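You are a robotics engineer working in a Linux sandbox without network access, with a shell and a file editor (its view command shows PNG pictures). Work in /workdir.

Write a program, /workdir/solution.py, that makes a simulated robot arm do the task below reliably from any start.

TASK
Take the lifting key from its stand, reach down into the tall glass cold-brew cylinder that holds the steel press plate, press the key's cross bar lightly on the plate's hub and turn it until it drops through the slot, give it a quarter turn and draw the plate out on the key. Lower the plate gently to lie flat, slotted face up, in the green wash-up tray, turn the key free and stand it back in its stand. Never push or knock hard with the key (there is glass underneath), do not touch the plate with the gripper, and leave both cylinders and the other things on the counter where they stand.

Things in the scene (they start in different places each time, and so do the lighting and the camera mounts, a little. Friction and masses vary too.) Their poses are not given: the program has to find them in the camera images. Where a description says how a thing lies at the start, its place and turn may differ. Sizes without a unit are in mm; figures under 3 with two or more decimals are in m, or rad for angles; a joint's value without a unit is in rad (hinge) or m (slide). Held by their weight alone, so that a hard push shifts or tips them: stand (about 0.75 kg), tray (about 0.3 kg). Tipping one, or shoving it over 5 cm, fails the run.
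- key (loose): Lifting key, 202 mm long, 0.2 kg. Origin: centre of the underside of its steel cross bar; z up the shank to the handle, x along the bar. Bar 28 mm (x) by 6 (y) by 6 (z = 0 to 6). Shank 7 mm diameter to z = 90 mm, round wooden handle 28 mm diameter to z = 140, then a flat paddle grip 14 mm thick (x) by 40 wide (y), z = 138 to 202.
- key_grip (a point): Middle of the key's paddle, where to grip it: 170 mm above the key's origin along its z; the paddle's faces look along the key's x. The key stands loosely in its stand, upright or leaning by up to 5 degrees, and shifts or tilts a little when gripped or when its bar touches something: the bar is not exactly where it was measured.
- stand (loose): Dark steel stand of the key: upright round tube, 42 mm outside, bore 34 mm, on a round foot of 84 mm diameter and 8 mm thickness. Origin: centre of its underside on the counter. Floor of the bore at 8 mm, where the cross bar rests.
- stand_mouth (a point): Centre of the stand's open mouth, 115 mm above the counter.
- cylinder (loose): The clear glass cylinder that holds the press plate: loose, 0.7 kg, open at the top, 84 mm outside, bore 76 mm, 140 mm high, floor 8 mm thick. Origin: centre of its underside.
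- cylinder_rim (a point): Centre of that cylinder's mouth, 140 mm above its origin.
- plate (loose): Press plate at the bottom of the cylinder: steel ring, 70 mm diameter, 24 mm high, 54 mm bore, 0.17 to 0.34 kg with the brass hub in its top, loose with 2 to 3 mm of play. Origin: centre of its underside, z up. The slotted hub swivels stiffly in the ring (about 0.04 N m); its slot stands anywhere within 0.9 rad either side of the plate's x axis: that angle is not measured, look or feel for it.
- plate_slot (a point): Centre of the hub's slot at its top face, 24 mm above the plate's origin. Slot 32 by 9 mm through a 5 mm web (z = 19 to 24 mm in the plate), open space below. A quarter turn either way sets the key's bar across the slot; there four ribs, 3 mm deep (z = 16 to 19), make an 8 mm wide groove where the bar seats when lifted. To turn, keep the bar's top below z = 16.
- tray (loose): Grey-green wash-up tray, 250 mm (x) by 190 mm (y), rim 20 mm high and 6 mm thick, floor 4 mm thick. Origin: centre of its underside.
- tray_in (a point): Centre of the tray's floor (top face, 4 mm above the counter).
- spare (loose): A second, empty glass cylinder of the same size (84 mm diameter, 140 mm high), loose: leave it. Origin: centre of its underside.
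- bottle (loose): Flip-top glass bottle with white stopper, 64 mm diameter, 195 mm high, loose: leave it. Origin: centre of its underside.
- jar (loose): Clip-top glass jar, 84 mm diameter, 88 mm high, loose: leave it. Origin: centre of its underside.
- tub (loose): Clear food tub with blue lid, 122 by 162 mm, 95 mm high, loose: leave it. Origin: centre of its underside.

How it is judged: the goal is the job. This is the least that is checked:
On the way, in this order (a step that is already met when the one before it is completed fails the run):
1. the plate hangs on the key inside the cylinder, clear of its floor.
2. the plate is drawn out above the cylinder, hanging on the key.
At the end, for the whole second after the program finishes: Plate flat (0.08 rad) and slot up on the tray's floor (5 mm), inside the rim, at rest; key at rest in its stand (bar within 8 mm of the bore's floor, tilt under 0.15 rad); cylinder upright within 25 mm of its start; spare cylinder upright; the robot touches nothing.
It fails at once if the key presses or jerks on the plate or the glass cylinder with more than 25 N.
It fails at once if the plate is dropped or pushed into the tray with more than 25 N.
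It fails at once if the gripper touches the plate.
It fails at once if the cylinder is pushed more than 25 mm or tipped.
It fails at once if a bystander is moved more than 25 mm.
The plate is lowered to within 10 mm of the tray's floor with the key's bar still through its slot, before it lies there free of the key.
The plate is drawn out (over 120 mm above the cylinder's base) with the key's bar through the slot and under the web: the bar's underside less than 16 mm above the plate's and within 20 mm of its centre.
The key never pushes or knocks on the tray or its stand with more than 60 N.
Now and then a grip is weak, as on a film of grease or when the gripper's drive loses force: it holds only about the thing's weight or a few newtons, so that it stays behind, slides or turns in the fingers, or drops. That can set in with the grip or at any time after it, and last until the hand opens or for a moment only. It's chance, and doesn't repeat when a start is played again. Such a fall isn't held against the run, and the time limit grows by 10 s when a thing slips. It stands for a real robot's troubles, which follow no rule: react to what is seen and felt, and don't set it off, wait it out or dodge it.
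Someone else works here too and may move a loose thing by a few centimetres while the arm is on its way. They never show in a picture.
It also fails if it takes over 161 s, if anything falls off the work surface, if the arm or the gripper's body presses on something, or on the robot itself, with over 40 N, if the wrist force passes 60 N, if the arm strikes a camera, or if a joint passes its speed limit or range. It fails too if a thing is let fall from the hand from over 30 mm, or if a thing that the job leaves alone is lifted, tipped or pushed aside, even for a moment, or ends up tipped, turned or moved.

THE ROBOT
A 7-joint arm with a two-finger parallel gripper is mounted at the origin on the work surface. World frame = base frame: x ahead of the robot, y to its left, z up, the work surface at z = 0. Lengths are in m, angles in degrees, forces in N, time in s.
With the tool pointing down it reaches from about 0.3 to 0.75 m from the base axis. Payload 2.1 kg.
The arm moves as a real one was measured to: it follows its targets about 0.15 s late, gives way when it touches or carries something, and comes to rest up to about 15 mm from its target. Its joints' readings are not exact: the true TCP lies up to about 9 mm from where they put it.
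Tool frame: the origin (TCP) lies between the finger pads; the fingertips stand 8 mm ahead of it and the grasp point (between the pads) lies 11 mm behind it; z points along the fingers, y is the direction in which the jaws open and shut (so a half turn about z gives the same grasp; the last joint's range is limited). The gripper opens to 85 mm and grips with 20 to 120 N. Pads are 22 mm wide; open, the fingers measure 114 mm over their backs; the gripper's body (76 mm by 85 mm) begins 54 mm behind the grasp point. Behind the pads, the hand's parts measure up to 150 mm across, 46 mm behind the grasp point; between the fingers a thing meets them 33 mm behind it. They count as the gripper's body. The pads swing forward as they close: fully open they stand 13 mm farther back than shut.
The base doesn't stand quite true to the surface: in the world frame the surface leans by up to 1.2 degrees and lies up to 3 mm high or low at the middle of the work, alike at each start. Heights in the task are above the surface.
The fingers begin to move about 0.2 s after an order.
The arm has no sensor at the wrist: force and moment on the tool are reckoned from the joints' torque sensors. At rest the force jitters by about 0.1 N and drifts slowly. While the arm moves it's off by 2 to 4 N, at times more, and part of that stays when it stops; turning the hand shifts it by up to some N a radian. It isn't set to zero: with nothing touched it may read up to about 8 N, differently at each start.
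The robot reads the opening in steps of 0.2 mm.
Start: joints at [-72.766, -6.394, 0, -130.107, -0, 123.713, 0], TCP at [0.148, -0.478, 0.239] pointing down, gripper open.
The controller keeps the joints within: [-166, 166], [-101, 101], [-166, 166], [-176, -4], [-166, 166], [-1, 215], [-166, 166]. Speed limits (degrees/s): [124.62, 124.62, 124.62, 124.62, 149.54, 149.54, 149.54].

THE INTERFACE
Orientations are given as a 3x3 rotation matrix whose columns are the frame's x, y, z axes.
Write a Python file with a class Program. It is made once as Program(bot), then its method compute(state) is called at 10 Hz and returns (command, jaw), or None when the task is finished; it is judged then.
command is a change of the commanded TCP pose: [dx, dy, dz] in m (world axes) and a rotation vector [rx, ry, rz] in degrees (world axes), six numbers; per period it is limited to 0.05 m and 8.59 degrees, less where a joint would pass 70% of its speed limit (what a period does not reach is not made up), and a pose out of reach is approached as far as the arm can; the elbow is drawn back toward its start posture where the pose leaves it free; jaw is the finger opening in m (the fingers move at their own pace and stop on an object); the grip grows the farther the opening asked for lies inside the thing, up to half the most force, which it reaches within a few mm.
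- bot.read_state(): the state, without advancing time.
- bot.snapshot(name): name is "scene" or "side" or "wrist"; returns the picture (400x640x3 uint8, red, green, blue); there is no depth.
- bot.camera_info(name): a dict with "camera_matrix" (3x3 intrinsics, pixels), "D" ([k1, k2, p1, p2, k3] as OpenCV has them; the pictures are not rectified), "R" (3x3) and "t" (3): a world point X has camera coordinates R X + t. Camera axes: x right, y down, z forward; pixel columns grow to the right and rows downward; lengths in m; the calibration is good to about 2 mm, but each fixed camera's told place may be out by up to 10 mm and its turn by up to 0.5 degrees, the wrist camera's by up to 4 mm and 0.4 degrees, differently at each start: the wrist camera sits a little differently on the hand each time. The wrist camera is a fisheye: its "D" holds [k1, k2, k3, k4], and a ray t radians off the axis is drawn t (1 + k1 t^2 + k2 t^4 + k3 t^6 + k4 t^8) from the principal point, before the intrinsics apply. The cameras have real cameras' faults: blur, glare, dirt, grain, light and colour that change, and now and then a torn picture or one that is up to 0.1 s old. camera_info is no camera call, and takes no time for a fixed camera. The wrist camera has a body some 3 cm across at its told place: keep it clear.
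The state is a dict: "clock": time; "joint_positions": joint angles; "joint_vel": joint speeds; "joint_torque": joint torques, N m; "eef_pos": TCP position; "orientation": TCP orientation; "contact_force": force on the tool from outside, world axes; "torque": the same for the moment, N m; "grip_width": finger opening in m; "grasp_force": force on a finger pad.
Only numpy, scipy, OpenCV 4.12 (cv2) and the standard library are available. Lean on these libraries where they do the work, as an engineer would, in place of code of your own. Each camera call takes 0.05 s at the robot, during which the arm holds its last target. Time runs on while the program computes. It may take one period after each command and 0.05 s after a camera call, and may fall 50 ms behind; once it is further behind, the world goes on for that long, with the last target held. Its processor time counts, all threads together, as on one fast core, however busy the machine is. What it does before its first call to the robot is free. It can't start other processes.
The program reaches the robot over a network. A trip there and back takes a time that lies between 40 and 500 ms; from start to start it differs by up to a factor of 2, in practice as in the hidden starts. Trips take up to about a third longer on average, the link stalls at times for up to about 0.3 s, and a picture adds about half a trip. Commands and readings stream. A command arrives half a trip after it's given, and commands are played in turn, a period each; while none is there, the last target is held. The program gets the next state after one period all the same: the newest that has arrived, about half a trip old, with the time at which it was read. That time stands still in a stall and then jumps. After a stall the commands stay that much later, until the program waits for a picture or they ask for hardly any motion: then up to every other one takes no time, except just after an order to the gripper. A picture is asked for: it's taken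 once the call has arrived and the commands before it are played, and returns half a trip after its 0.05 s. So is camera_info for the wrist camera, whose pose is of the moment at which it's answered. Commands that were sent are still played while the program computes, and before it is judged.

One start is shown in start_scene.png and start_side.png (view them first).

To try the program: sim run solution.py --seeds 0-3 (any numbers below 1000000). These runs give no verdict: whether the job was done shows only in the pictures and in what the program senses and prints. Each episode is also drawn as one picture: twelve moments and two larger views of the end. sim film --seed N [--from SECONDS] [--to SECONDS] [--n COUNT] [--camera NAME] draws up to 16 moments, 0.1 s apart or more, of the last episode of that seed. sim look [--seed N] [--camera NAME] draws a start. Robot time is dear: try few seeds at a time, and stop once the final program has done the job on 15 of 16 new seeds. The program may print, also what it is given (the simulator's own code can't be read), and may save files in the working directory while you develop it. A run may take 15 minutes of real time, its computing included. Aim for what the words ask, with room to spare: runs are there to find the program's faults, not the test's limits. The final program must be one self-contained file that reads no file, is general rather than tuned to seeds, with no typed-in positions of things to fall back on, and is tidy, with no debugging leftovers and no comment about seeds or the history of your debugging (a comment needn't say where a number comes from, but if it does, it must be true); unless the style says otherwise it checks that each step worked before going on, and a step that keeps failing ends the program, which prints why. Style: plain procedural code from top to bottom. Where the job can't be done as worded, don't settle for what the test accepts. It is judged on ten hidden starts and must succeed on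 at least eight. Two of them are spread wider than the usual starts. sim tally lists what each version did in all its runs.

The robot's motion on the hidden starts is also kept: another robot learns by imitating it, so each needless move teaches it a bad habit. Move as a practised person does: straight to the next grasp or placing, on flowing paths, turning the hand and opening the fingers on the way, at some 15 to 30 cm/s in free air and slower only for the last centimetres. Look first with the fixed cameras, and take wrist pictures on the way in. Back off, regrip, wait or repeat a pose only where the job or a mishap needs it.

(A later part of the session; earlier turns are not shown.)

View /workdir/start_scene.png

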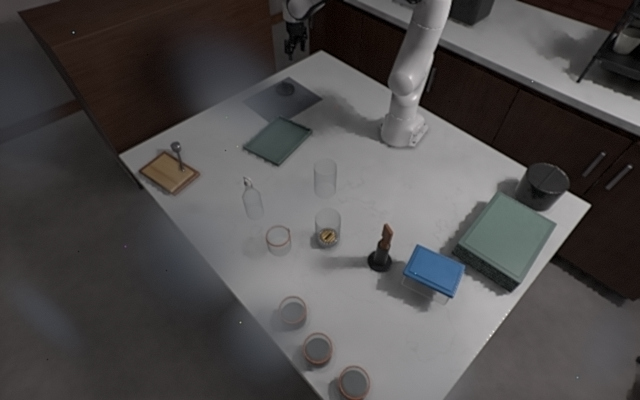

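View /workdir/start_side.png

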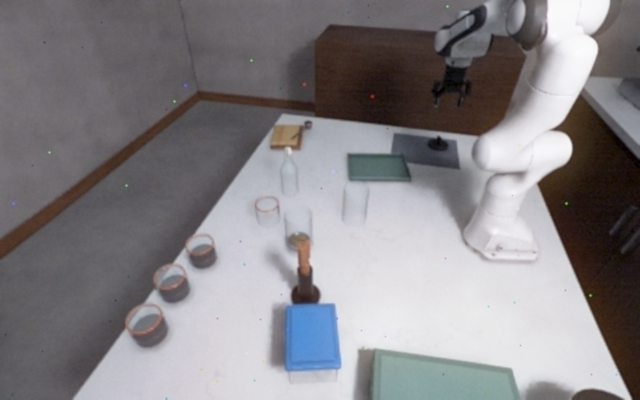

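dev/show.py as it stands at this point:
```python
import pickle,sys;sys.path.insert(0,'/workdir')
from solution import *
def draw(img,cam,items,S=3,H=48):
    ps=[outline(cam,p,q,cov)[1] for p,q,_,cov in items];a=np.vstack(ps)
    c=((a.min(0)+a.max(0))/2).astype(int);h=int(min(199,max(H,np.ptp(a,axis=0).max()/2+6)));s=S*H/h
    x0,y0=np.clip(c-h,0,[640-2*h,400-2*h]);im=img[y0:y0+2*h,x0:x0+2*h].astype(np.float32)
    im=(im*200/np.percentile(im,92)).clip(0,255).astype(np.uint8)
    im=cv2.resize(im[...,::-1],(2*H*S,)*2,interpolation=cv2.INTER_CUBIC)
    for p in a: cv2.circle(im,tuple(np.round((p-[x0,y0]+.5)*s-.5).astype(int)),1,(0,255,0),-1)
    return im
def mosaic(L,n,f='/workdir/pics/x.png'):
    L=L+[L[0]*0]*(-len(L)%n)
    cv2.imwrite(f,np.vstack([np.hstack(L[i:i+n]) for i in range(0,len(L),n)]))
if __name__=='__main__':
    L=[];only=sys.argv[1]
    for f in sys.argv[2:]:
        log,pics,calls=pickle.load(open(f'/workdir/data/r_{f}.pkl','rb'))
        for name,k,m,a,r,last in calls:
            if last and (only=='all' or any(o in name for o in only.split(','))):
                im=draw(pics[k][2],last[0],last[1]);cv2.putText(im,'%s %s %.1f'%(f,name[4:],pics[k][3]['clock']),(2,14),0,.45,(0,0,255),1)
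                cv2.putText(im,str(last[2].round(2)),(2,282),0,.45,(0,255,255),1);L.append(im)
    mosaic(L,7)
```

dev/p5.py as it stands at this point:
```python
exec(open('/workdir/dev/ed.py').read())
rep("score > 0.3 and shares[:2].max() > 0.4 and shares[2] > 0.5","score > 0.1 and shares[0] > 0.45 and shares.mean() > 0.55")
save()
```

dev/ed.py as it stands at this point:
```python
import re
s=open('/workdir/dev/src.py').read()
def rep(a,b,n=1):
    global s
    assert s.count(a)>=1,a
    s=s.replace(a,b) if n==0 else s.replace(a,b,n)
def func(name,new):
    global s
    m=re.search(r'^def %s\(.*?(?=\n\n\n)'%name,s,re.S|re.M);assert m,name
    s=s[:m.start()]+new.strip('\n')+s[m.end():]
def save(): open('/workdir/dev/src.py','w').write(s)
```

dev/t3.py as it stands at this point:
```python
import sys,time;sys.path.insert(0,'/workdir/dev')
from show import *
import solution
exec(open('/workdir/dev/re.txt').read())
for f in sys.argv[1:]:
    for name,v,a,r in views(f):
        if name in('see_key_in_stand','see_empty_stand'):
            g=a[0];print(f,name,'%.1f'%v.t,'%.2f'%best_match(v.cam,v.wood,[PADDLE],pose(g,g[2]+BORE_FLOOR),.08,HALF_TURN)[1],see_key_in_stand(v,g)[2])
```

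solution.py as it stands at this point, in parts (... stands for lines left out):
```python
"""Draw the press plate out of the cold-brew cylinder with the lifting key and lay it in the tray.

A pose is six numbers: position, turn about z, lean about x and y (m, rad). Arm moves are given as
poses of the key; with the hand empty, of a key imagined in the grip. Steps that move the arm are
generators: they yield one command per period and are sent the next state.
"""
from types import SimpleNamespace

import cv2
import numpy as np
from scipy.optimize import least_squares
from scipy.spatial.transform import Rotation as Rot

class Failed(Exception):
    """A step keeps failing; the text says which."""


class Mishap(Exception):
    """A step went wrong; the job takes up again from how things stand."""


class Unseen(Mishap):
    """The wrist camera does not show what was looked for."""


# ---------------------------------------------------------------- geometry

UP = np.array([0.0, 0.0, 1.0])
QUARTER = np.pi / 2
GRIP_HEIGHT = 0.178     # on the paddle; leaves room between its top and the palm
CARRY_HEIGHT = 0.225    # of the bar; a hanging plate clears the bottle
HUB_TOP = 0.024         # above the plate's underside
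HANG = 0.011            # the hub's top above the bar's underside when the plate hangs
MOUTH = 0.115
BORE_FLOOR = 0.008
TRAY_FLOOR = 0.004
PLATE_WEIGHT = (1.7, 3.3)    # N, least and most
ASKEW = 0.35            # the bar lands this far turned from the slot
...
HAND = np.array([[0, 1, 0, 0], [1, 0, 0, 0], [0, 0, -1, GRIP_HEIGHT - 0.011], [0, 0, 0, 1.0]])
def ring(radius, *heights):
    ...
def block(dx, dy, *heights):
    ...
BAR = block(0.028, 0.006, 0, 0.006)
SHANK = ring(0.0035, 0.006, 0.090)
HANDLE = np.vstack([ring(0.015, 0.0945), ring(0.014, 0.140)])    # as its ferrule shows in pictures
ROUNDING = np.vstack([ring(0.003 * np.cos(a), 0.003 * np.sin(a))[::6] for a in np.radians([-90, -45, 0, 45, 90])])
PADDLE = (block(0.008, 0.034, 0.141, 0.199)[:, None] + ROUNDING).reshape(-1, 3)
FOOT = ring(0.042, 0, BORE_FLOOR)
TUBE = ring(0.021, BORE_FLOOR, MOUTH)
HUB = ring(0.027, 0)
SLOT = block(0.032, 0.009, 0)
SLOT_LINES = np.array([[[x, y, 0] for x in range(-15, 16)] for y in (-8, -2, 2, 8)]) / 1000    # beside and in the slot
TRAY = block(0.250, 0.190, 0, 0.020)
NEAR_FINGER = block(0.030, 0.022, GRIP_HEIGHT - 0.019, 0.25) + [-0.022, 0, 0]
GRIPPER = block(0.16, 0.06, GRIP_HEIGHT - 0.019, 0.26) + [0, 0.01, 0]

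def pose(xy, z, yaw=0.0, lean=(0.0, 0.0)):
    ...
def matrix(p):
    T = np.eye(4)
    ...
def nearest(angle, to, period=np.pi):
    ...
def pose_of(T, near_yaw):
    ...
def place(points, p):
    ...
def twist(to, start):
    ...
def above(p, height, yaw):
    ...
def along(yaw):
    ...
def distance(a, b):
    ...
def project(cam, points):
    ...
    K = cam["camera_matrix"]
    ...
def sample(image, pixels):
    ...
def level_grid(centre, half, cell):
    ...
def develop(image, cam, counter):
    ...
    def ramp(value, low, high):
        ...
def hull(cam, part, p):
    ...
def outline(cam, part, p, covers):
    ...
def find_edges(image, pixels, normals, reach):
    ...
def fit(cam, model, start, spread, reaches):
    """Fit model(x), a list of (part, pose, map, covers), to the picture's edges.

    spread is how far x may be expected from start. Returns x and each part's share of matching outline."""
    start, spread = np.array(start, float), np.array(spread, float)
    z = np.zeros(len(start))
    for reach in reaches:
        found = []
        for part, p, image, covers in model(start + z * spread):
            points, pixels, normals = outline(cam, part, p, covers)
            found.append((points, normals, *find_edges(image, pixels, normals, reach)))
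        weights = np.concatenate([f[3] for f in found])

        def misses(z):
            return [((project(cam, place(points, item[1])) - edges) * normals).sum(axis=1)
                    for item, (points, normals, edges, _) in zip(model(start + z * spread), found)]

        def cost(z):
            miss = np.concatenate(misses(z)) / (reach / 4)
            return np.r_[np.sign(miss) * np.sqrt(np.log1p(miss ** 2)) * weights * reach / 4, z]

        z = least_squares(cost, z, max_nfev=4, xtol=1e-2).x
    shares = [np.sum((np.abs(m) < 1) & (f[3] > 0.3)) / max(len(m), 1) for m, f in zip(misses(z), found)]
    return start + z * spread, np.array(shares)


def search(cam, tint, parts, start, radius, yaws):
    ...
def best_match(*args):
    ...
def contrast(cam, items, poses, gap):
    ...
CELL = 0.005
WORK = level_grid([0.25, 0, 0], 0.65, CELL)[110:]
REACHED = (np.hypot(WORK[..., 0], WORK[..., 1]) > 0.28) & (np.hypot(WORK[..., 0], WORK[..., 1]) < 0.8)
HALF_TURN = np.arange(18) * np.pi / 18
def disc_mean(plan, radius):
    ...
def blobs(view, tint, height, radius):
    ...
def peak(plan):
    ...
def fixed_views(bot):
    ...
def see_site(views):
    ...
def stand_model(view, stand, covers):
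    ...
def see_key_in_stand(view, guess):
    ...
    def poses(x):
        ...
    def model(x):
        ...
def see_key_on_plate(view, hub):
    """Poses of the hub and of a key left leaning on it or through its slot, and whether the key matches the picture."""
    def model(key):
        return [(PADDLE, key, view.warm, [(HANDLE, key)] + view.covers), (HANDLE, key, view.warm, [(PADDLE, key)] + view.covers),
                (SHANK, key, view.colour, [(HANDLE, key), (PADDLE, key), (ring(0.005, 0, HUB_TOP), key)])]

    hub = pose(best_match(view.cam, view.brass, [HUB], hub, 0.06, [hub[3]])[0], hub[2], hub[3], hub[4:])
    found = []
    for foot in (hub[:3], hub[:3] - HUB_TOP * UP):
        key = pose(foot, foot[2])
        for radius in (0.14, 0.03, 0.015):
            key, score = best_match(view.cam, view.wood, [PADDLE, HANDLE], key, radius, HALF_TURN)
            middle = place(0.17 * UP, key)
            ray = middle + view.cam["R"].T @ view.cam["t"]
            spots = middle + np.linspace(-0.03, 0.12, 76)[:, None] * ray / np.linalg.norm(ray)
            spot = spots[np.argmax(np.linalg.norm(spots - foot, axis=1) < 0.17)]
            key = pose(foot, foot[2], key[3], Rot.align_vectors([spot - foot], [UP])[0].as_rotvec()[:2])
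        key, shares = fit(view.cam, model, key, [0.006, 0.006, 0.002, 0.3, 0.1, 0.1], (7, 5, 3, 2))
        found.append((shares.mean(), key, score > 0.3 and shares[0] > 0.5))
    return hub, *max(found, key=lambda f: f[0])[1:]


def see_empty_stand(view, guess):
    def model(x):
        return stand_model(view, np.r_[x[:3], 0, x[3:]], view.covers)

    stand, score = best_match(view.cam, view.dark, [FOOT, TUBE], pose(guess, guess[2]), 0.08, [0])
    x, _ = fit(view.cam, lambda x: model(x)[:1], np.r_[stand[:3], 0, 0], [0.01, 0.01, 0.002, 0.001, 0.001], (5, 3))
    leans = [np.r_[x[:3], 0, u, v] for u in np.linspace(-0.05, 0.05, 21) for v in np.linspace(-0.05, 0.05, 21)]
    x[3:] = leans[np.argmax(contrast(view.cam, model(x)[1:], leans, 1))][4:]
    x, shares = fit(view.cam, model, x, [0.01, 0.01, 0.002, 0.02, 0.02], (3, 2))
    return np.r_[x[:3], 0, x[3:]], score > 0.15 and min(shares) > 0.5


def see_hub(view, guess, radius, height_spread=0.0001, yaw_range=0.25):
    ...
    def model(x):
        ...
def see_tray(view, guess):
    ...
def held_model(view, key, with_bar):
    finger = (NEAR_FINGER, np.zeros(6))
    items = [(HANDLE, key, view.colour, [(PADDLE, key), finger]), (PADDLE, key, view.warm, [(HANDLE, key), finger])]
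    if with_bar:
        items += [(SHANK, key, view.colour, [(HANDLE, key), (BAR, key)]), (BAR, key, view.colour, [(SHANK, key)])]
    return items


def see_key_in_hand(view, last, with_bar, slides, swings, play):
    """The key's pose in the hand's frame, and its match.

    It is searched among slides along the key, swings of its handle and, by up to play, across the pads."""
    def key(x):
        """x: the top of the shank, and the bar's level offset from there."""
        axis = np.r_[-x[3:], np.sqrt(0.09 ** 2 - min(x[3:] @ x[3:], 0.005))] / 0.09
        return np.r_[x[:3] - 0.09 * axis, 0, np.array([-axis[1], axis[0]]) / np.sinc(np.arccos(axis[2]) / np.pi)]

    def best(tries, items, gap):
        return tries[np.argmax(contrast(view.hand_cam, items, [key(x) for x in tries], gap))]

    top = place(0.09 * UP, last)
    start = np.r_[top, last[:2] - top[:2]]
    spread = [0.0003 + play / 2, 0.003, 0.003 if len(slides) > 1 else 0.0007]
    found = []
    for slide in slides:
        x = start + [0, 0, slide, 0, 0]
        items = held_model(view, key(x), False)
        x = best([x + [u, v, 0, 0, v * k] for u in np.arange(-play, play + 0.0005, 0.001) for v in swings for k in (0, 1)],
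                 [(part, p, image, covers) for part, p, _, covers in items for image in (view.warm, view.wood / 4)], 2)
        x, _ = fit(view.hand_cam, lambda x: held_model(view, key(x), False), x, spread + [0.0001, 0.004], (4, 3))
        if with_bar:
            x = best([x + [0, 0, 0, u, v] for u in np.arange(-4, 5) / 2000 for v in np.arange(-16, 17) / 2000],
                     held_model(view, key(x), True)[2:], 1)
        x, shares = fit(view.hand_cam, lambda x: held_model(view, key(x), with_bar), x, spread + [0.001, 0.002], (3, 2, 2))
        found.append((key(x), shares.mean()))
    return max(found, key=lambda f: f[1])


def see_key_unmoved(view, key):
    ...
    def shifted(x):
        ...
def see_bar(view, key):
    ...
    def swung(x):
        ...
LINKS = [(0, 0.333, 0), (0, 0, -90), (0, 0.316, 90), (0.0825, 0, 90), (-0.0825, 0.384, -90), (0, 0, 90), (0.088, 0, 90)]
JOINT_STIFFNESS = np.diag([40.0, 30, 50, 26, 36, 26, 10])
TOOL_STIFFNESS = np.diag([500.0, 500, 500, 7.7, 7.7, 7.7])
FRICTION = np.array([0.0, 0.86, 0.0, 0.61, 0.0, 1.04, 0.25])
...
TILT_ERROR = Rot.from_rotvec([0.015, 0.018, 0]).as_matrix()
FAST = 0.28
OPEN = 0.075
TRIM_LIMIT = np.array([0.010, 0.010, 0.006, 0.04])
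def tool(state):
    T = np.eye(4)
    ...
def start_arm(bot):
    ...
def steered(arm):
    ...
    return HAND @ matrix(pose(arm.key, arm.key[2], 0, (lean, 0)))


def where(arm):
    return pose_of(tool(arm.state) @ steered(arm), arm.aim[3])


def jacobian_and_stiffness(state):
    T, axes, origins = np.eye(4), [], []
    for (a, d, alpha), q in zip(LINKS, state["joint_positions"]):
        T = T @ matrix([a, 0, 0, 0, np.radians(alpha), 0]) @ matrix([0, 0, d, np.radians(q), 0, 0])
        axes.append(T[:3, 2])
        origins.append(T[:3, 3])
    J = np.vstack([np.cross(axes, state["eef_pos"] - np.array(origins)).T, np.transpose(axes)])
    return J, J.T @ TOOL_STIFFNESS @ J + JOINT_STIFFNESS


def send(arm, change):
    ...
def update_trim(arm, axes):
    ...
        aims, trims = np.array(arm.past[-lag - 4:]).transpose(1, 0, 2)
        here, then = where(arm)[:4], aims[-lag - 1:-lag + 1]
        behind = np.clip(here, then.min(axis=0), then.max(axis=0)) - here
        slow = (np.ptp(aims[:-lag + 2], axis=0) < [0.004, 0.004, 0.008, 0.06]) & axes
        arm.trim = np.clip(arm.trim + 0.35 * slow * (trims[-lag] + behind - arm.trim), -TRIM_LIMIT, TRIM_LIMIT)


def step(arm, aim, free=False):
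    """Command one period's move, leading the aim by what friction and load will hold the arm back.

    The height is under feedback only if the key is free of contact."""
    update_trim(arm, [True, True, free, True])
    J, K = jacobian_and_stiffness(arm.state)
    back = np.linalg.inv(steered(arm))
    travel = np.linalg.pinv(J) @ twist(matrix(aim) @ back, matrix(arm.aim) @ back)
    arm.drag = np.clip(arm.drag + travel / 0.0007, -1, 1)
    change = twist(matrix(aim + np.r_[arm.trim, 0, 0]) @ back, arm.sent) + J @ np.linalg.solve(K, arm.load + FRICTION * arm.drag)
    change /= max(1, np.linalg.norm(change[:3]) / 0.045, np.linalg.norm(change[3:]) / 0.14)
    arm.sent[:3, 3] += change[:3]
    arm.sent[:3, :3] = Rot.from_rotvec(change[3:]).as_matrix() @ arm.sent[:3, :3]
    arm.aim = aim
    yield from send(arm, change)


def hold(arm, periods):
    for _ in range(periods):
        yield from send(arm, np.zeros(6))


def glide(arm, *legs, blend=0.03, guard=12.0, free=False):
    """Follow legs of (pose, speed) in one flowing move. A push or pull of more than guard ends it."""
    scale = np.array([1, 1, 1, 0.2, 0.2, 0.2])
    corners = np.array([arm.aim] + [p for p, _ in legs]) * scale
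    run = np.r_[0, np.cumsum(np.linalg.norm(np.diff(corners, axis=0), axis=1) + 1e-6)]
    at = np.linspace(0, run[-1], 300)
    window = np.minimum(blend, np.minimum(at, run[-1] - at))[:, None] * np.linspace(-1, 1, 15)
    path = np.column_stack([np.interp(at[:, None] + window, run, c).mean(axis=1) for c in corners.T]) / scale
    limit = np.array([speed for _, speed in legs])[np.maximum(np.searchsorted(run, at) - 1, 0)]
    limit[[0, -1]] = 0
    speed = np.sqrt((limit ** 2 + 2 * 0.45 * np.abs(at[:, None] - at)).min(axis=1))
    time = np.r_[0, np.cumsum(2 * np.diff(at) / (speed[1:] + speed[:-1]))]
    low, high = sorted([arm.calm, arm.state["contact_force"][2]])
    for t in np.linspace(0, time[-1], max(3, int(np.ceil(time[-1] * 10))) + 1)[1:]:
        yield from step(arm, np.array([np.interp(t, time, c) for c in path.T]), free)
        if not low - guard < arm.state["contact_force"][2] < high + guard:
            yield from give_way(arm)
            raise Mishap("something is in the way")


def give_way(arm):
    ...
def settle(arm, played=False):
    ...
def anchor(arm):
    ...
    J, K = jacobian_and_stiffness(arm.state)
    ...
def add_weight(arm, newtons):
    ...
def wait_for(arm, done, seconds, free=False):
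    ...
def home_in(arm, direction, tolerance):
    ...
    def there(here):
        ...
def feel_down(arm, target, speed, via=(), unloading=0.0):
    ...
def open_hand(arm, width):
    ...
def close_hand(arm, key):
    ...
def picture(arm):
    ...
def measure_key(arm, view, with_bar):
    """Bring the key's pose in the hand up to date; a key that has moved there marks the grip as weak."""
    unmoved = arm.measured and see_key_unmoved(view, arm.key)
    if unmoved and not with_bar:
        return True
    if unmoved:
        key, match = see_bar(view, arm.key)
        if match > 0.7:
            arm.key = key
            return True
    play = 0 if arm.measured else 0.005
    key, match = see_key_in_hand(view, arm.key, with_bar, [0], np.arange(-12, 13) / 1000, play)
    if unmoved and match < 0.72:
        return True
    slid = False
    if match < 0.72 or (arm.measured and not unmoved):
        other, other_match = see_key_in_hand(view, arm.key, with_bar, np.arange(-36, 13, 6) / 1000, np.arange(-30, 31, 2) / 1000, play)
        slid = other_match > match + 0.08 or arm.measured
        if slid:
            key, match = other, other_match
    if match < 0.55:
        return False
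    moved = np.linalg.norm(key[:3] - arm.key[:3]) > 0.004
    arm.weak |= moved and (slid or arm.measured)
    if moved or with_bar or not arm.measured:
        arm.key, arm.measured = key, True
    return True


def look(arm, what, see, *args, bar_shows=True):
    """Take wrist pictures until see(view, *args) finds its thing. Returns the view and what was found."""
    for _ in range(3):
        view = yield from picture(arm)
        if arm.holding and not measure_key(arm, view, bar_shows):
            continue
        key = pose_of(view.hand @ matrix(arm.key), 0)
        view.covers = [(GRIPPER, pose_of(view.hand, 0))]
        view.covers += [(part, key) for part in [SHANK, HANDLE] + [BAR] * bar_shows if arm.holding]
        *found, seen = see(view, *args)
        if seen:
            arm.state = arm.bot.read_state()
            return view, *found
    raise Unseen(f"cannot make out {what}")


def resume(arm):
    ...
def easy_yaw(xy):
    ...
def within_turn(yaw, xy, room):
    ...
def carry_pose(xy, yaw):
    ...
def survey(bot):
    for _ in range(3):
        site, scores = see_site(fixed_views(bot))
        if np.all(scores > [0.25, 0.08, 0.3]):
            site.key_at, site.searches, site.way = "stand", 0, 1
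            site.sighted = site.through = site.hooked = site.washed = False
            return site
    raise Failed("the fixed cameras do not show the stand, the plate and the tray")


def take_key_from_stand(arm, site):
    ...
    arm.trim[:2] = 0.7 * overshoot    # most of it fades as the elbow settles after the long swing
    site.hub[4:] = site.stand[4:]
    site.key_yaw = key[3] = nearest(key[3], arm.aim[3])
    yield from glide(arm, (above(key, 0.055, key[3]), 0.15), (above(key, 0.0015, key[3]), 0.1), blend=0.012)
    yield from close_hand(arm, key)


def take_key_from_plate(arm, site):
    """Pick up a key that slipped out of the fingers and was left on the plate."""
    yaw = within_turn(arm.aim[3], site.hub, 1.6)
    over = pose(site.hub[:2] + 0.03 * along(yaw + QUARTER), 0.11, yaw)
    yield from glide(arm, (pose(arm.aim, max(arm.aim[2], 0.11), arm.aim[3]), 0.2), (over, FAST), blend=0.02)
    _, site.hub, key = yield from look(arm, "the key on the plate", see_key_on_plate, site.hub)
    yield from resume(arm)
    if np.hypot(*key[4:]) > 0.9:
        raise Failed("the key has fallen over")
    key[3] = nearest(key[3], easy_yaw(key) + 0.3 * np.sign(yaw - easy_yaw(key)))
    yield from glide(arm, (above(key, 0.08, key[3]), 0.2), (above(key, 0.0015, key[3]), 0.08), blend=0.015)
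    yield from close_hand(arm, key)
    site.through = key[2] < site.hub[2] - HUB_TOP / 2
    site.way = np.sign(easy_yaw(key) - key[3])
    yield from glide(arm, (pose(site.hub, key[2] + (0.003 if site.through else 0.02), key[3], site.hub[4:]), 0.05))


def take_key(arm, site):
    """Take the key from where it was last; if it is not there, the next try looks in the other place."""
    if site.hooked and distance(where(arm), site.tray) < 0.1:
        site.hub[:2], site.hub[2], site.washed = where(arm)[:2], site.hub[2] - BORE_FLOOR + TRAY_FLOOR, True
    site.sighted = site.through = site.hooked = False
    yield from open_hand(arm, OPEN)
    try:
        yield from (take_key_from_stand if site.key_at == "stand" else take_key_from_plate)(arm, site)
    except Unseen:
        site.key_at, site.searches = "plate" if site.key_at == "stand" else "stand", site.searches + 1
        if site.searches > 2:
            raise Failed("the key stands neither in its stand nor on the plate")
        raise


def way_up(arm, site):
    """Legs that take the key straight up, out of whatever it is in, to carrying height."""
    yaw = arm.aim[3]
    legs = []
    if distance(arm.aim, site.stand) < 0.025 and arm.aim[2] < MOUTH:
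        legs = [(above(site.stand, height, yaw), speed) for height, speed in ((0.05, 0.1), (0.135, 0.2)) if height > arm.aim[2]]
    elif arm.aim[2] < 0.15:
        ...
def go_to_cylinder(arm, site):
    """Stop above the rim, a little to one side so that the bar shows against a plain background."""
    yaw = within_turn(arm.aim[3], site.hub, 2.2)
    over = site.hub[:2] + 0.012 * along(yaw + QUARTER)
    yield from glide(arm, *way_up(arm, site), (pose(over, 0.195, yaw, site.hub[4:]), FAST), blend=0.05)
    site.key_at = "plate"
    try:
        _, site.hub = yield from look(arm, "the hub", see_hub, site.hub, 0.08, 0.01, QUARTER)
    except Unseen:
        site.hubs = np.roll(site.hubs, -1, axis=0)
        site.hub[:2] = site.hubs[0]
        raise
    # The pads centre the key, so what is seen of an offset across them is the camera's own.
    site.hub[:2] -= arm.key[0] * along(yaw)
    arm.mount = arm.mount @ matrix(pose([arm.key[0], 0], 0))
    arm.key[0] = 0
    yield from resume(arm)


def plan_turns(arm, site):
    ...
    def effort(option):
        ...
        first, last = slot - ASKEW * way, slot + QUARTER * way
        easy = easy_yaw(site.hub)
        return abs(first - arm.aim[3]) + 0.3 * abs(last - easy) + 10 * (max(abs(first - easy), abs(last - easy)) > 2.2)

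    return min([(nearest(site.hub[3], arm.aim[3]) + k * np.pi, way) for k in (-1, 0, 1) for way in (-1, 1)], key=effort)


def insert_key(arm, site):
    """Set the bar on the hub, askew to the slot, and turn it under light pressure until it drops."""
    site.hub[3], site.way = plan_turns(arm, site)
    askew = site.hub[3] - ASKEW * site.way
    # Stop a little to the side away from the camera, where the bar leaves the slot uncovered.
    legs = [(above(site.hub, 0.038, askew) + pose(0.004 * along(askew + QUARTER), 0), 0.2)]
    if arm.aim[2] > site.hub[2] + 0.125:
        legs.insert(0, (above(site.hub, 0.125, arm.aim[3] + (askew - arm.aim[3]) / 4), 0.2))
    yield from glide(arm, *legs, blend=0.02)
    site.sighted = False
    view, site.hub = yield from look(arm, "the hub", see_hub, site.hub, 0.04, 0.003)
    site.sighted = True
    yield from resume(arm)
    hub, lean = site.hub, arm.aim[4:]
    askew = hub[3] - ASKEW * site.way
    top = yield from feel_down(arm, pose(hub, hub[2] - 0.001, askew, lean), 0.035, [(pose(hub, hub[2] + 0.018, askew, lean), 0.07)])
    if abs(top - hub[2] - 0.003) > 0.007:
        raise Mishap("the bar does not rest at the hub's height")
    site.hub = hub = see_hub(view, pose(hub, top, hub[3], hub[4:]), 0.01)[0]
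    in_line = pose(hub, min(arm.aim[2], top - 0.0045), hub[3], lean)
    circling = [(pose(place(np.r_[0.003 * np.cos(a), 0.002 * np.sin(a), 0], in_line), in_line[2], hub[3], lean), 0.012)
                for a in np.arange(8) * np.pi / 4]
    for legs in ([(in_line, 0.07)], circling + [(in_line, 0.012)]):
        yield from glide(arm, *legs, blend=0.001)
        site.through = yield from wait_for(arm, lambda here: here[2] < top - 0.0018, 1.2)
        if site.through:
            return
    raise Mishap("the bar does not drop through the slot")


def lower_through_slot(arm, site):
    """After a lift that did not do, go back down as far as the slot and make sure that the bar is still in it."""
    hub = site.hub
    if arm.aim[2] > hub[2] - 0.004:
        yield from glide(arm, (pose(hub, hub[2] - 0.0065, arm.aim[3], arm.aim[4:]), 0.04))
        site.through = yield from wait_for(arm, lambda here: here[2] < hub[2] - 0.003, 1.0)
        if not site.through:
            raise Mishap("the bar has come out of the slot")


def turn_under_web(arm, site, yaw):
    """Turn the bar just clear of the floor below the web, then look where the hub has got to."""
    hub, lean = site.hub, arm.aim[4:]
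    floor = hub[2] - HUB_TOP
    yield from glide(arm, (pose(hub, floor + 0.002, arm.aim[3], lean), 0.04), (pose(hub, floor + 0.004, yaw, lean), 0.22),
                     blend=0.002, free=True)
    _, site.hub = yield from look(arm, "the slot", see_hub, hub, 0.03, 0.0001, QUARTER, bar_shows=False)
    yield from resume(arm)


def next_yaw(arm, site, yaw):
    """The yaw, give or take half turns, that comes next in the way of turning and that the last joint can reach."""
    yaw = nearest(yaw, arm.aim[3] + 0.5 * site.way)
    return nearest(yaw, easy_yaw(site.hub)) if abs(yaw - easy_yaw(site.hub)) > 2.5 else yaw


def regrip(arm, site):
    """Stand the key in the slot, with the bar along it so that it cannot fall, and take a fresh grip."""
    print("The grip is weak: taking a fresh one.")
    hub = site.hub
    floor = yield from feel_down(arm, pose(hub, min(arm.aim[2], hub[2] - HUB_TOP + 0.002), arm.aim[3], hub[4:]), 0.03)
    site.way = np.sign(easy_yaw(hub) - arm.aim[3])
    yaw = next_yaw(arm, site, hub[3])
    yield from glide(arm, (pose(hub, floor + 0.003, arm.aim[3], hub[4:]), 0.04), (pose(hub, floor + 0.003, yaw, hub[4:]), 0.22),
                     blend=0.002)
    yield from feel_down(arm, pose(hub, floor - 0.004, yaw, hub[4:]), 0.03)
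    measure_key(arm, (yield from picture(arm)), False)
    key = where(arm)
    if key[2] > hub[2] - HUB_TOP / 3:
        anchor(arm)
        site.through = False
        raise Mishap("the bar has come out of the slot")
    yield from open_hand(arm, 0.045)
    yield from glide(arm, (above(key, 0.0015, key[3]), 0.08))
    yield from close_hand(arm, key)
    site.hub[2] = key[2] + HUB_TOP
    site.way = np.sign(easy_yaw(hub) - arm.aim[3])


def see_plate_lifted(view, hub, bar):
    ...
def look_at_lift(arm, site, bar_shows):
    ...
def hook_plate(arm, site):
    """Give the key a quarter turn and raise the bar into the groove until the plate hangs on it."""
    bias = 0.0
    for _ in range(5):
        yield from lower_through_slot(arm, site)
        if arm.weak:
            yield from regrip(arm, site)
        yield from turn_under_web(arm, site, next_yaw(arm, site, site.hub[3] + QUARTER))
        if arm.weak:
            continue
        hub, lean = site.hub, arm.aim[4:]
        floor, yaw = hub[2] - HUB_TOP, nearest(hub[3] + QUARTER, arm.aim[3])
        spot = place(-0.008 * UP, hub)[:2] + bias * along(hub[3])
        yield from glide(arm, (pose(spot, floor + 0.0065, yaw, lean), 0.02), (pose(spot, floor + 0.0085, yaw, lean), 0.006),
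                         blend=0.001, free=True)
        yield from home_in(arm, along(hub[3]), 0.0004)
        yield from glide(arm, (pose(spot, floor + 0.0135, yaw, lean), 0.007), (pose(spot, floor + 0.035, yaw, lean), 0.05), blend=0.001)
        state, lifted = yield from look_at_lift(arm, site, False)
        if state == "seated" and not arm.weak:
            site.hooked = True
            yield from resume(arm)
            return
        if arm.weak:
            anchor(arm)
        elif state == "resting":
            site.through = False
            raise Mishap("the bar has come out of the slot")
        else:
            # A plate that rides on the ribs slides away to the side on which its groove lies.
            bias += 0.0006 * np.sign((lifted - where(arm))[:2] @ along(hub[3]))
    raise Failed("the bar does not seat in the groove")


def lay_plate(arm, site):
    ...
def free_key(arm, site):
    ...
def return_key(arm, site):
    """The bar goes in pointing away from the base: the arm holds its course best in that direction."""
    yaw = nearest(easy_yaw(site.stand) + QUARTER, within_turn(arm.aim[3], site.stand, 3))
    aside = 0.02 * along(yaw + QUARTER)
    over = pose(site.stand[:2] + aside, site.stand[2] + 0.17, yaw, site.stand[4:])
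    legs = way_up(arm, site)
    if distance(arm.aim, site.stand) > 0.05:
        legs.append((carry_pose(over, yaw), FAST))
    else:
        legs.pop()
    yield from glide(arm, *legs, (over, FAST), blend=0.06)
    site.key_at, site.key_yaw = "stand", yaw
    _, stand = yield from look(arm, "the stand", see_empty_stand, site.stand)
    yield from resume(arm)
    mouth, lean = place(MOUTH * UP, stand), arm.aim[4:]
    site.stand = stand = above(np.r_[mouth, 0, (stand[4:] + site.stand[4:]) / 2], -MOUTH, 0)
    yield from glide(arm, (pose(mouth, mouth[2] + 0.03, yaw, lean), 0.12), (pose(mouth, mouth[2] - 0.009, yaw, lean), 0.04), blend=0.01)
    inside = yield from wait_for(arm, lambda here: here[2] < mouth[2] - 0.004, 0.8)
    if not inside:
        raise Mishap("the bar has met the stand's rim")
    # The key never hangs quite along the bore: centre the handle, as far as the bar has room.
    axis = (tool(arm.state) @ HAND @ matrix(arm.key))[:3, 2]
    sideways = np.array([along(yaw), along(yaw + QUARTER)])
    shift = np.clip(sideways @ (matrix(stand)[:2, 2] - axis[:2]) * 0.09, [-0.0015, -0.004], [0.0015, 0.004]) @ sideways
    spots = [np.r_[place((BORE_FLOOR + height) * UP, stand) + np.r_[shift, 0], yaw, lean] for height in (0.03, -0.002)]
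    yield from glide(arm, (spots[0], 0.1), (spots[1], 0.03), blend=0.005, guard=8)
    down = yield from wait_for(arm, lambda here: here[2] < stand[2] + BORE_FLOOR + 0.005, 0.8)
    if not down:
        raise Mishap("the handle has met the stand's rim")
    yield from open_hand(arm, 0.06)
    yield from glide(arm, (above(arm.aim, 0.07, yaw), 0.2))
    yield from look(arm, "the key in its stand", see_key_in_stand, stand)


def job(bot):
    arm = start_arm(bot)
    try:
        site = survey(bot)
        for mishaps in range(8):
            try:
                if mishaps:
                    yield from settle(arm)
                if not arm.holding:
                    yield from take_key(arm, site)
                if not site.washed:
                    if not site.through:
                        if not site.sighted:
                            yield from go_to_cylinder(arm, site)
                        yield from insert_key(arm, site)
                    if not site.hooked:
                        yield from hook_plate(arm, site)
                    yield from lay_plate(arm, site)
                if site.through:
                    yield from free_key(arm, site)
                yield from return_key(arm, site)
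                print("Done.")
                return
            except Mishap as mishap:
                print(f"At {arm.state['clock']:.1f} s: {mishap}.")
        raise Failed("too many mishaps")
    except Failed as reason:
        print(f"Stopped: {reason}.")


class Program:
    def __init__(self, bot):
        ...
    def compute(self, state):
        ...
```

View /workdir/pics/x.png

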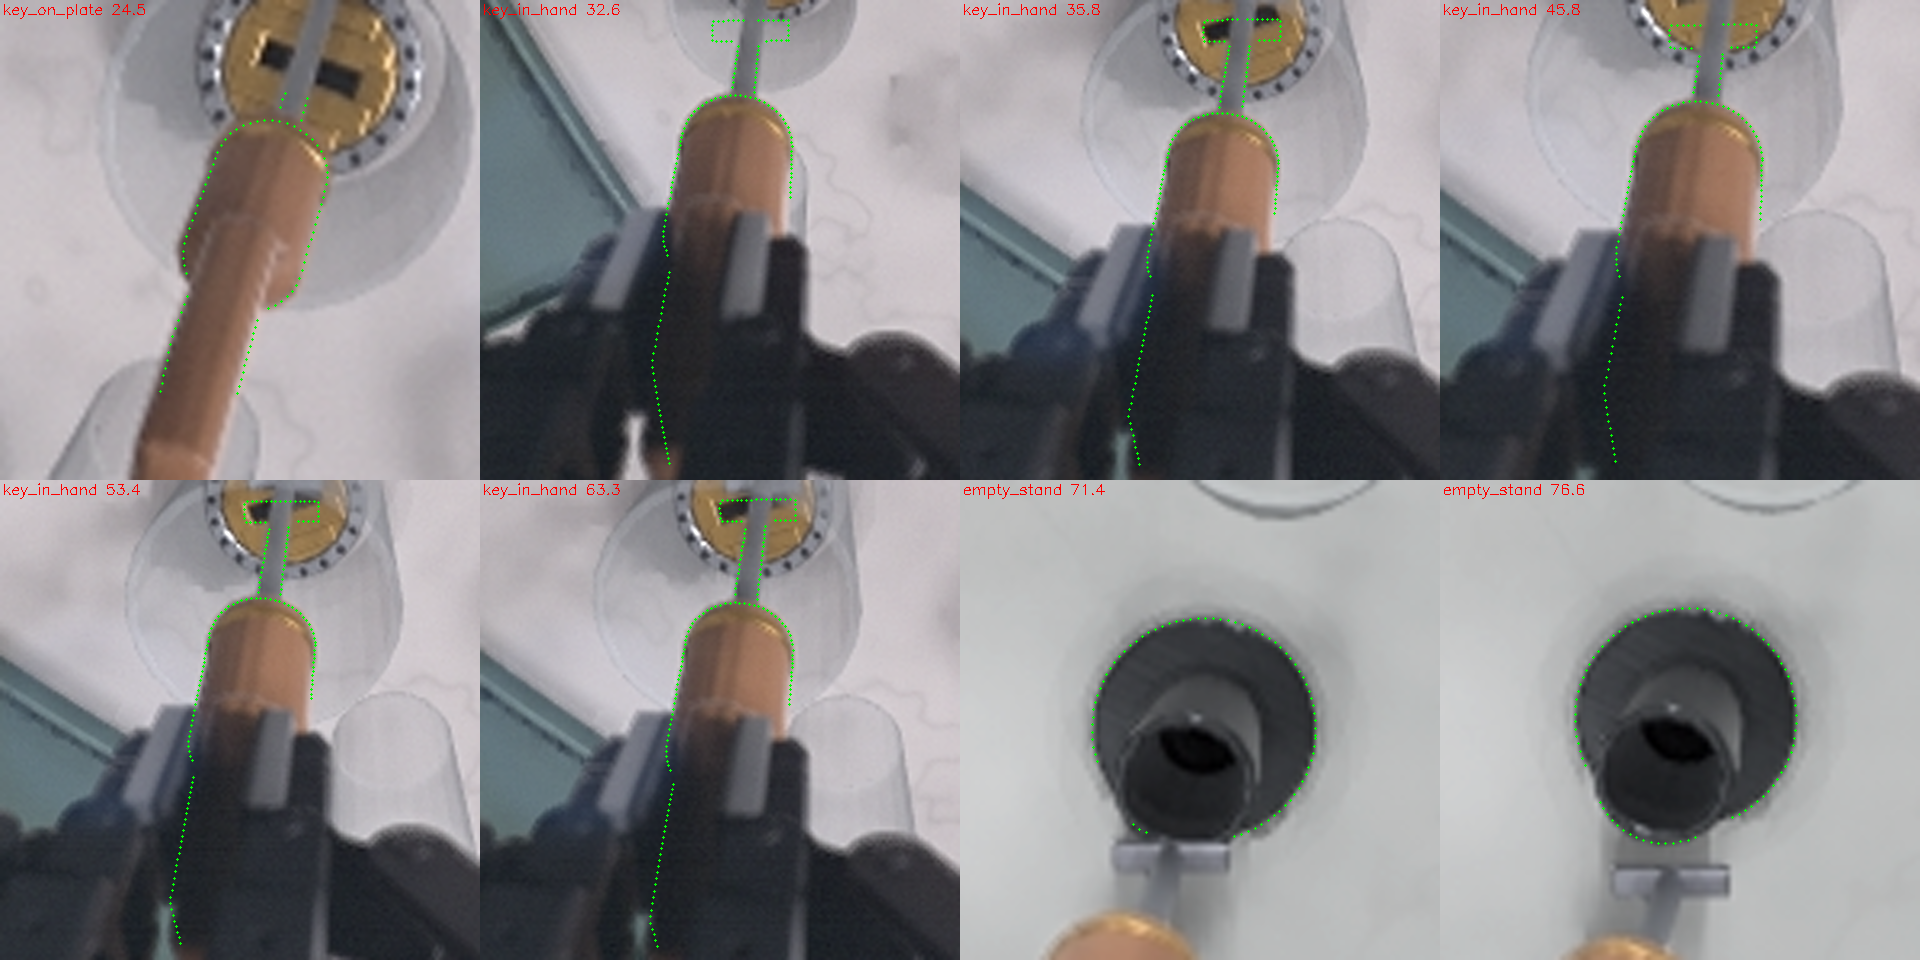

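```bash
cd /workdir && cat > dev/p6.py <<'E'
exec(open('/workdir/dev/ed.py').read())
rep('''class Unseen(Mishap):''','''class Blocked(Mishap):
    """A move has met more force than it should."""


class Unseen(Mishap):''')
rep('raise Mishap("something is in the way")','raise Blocked("something is in the way")')
rep("HUB = ring(0.027, 0)","HUB = ring(0.0266, 0)    # the brass as it shows inside its dark seam")
# friction lead can be frozen
rep('''def step(arm, aim, free=False):''','''def step(arm, aim, free=False, still=False):''')
rep('''    The height is under feedback only if the key is free of contact."""''','''    The height is under feedback only if the key is free of contact. still: only the last joint is to move."""''')
rep("    arm.drag = np.clip(arm.drag + travel / 0.0007, -1, 1)\n","    if still:\n        travel[:6] = 0\n    arm.drag = np.clip(arm.drag + travel / 0.0007, -1, 1)\n")
rep("def glide(arm, *legs, blend=0.03, guard=12.0, free=False):","def glide(arm, *legs, blend=0.03, guard=12.0, free=False, still=False):")
rep("for c in path.T]), free)","for c in path.T]), free, still)")
rep('''def jacobian_and_stiffness(''','''def wrist_turned(arm, p, angle):
    """The pose to which a turn of the last joint alone takes the key from p."""
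    held = np.linalg.inv(HAND) @ steered(arm)
    return pose_of(matrix(p) @ np.linalg.inv(held) @ matrix(pose([0, 0], 0, angle)) @ held, p[3] + angle)


def jacobian_and_stiffness(''')
func('insert_key','''
def insert_key(arm, site):
    """Set the bar on the hub, askew to the slot, and turn it under light pressure until it drops."""
    site.hub[3], site.way = plan_turns(arm, site)
    askew = site.hub[3] - ASKEW * site.way
    # Stop a little to the side away from the camera, where the bar leaves the slot uncovered.
    legs = [(above(site.hub, 0.035, askew) + pose(0.004 * along(askew + QUARTER), 0), 0.2)]
    if arm.aim[2] > site.hub[2] + 0.125:
        legs.insert(0, (above(site.hub, 0.125, arm.aim[3] + (askew - arm.aim[3]) / 4), 0.2))
    yield from glide(arm, *legs, blend=0.02)
    site.sighted = False
    view, site.hub = yield from look(arm, "the hub", see_hub, site.hub, 0.04, 0.003)
    site.sighted = True
    yield from resume(arm)
    hub, lean = site.hub, arm.aim[4:]
    landing = wrist_turned(arm, pose(hub, hub[2], hub[3], lean), -ASKEW * site.way)
    top = yield from feel_down(arm, landing - pose([0, 0], 0.0045), 0.035, [(landing + pose([0, 0], 0.015), 0.07)])
    if abs(top - hub[2]) > 0.007:
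        raise Mishap("the bar does not rest at the hub's height")
    site.hub = hub = see_hub(view, pose(hub, top, hub[3], hub[4:]), 0.01)[0]
    in_line = pose(hub, min(arm.aim[2], top - 0.0045), hub[3], lean)
    yield from glide(arm, (wrist_turned(arm, in_line, -0.12 * site.way), 0.1), (wrist_turned(arm, in_line, 0.07 * site.way), 0.055),
                     blend=0.001, still=True)
    site.through = yield from wait_for(arm, lambda here: here[2] < top - 0.0018, 1.8)
    note(arm, "dropped", site.through, where(arm) - arm.aim, arm.state["contact_force"][2] - arm.calm, top - landing[2])
    if not site.through:
        site.misses += 1
        raise Mishap("the bar does not drop through the slot")
''')
func('turn_under_web','''
def turn_under_web(arm, site, yaw):
    """Turn the bar just clear of the floor below the web, then look where the hub has got to."""
    hub, lean = site.hub, arm.aim[4:]
    floor = hub[2] - HUB_TOP
    try:
        yield from glide(arm, (pose(hub, floor + 0.003, arm.aim[3], lean), 0.016), guard=6.5)
    except Blocked:
        measure_key(arm, (yield from picture(arm)), False)
        check_through(arm, site)
        raise
    yield from glide(arm, (pose(hub, floor + 0.004, yaw, lean), 0.22), free=True)
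    _, site.hub = yield from look(arm, "the slot", see_hub, hub, 0.03, 0.0001, QUARTER, bar_shows=False)
    check_through(arm, site)
    yield from resume(arm)
    note(arm, "miss along/across", (site.hub - arm.aim)[:2] @ along(site.hub[3]) * 1000, (site.hub - arm.aim)[:2] @ along(site.hub[3] + QUARTER) * 1000, np.degrees(site.hub - arm.aim)[3])
''')
rep('''def lower_through_slot(''','''def check_through(arm, site):
    """With the key lowered and just measured, make sure that the bar is not held up on top of the hub."""
    if where(arm)[2] > site.hub[2] - 0.007:
        anchor(arm)
        site.through, site.misses = False, site.misses + 1
        raise Mishap("the bar is not through the slot")


def lower_through_slot(''')
rep('''    key = where(arm)
    if key[2] > hub[2] - HUB_TOP / 3:
        anchor(arm)
        site.through = False
        raise Mishap("the bar has come out of the slot")
''','''    check_through(arm, site)
    key = where(arm)
''')
rep('site.key_at, site.searches, site.way = "stand", 0, 1','site.cylinder, site.taken, site.misses, site.way = site.hub, False, 0, 1')
rep("            arm.key = key\n            return True\n    play","            arm.weak |= abs(key[1] - arm.key[1]) > 0.002\n            arm.key = key\n            return True\n    play")
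# stand
rep("aside = 0.02 * along","aside = 0.032 * along")
rep('''    site.key_at, site.key_yaw = "stand", yaw
''','''    site.key_yaw = yaw
''')
rep("np.r_[stand[:3], 0, 0], [0.01, 0.01, 0.002, 0.001, 0.001]","np.r_[stand[:3], guess[4:]], [0.01, 0.01, 0.002, 0.001, 0.001]")
rep("leans = [np.r_[x[:3], 0, u, v] for u in np.linspace(-0.05, 0.05, 21) for v in np.linspace(-0.05, 0.05, 21)]",
    "leans = [np.r_[x[:3], 0, guess[4:] + [u, v]] for u in np.linspace(-0.04, 0.04, 17) for v in np.linspace(-0.04, 0.04, 17)]")
rep('''    site.key_at = "plate"
''','')
rep('''    site.hub[:2] -= arm.key[0] * along(yaw)
''','''    site.hub[:2] -= arm.key[0] * along(yaw)
    site.cylinder = site.hub
''')
func('take_key_from_plate','''
def take_key_from_plate(arm, site, hub):
    """Pick up a key that slipped out of the fingers and was left on the plate."""
    yaw = within_turn(arm.aim[3], hub, 1.6)
    over = pose(hub[:2] + 0.03 * along(yaw + QUARTER), 0.11, yaw)
    yield from glide(arm, (pose(arm.aim, max(arm.aim[2], 0.11), arm.aim[3]), 0.2), (over, FAST), blend=0.02)
    _, site.hub, key = yield from look(arm, "the key on the plate", see_key_on_plate, hub, tries=2)
    yield from resume(arm)
    if np.hypot(*key[4:]) > 0.9:
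        raise Failed("the key has fallen over")
    key[3] = nearest(key[3], easy_yaw(key) + 0.3 * np.sign(yaw - easy_yaw(key)))
    yield from glide(arm, (above(key, 0.08, key[3]), 0.2), (above(key, 0.0015, key[3]), 0.08), blend=0.015)
    yield from close_hand(arm, key)
    site.through = key[2] < site.hub[2] - HUB_TOP / 2
    site.washed = distance(site.hub, site.tray) < 0.1
    site.way = np.sign(easy_yaw(key) - key[3])
    yield from glide(arm, (pose(site.hub, key[2] + (0.003 if site.through else 0.02), key[3], site.hub[4:]), 0.05))
''')
func('take_key','''
def take_key(arm, site):
    """Take the key from its stand or, after a slip, from the nearest of the places where it may have stayed."""
    here, plates = where(arm), []
    if site.taken:
        plates.append(site.hub if site.washed else site.cylinder)
    if site.hooked:
        plates.append(pose(here if distance(here, site.tray) < 0.06 else site.tray, site.hub[2] - BORE_FLOOR + TRAY_FLOOR, 0, site.hub[4:]))
    site.sighted = site.through = False
    yield from open_hand(arm, OPEN)
    for spot in sorted([site.stand] + plates, key=lambda p: distance(p, here)):
        with suppress(Unseen):
            yield from take_key_from_stand(arm, site) if spot is site.stand else take_key_from_plate(arm, site, spot)
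            site.taken, site.hooked = True, False
            return
    raise Failed("the key stands neither in its stand nor on the plate")
''')
rep("from types import","from contextlib import suppress\nfrom types import")
rep("def look(arm, what, see, *args, bar_shows=True):","def look(arm, what, see, *args, bar_shows=True, tries=3):")
rep('''Returns the view and what was found."""
    for _ in range(3):''','''Returns the view and what was found."""
    for _ in range(tries):''')
rep('''                if not arm.holding:
''','''                if arm.holding and site.misses >= 2:
                    print("Taking a fresh grip at the stand.")
                    yield from return_key(arm, site)
                    site.misses = 0
                if not arm.holding:
''')
# wide in-hand search
rep("for v in np.arange(-16, 17) / 2000],","for v in np.arange(-reach, reach, 0.0005)],")
rep("    found = []\n    for slide in slides:","    reach = 0.024 if len(slides) > 1 else 0.008\n    found = []\n    for slide in slides:")
rep("        found.append((key(x), shares.mean()))","        found.append((key(x), (shares.mean() + shares[-1]) / 2 if with_bar else shares.mean()))")
save()
E
python3 dev/p6.py; grep -v '^ *note(' dev/src.py > solution.py; cat > dev/t4.py <<'E'
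import sys,time;sys.path.insert(0,'/workdir/dev')
from show import *
exec(open('/workdir/dev/re.txt').read())
np.set_printoptions(precision=1,suppress=True,linewidth=200)
L=[];done=set()
for name,v,a,r in views('5637'):
    if name=='see_key_in_hand' and 30<v.t<55 and v.t not in done:
        done.add(v.t);t=time.time()
        k0,m0=see_key_in_hand(v,np.zeros(6),True,[0],np.arange(-12,13)/1000,.005)
        k,m=see_key_in_hand(v,np.zeros(6),True,np.arange(-36,13,6)/1000,np.arange(-30,31,2)/1000,.005)
        print(v.t,k0*1e3,round(m0,2),k*1e3,round(m,2),time.time()-t);L.append(draw(v.raw,v.hand_cam,held_model(v,k,True),S=4))
mosaic(L,4)
E
OMP_NUM_THREADS=1 python3 dev/t4.py
```

View /workdir/pics/x.png

```text
32.5667 [   2.3   -6.5   -0.1    0.  -100.6  -38.4] 0.52 [  -0.7  -20.8    2.1    0.  -246.5   -7.3] 0.75 2.2497386932373047
35.7583 [-2.6  9.8 -0.   0.  65.7 -8. ] 0.61 [  -1.5  -17.5  -16.     0.  -272.5    0.5] 0.65 2.2923812866210938
45.75 [ -0.3   3.4  -0.3   0.    0.2 -33.1] 0.72 [  0.6   5.6  -9.3   0.   -6.3 -33.6] 0.67 1.9161708354949951
46.875 [ -0.3   3.3  -0.3   0.   -1.  -32.4] 0.62 [  0.5   6.   -9.3   0.   -2.5 -33.2] 0.65 2.087468147277832
48.0 [ -0.5   3.4  -0.4   0.   -0.4 -30.9] 0.71 [ -0.4   3.8  -1.6   0.    0.1 -30.5] 0.71 1.9437227249145508
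50.875 [ -6.2  15.6   0.8   0.  127.1  27.1] 0.43 [  -0.4  -16.8  -18.7    0.  -274.1  -14.2] 0.69 2.1208479404449463
53.35 [-2.4  7.1 -0.1  0.  37.9 -9.5] 0.54 [  -3.1  -20.6  -10.2    0.  -286.2    9.1] 0.62 2.383246898651123
```

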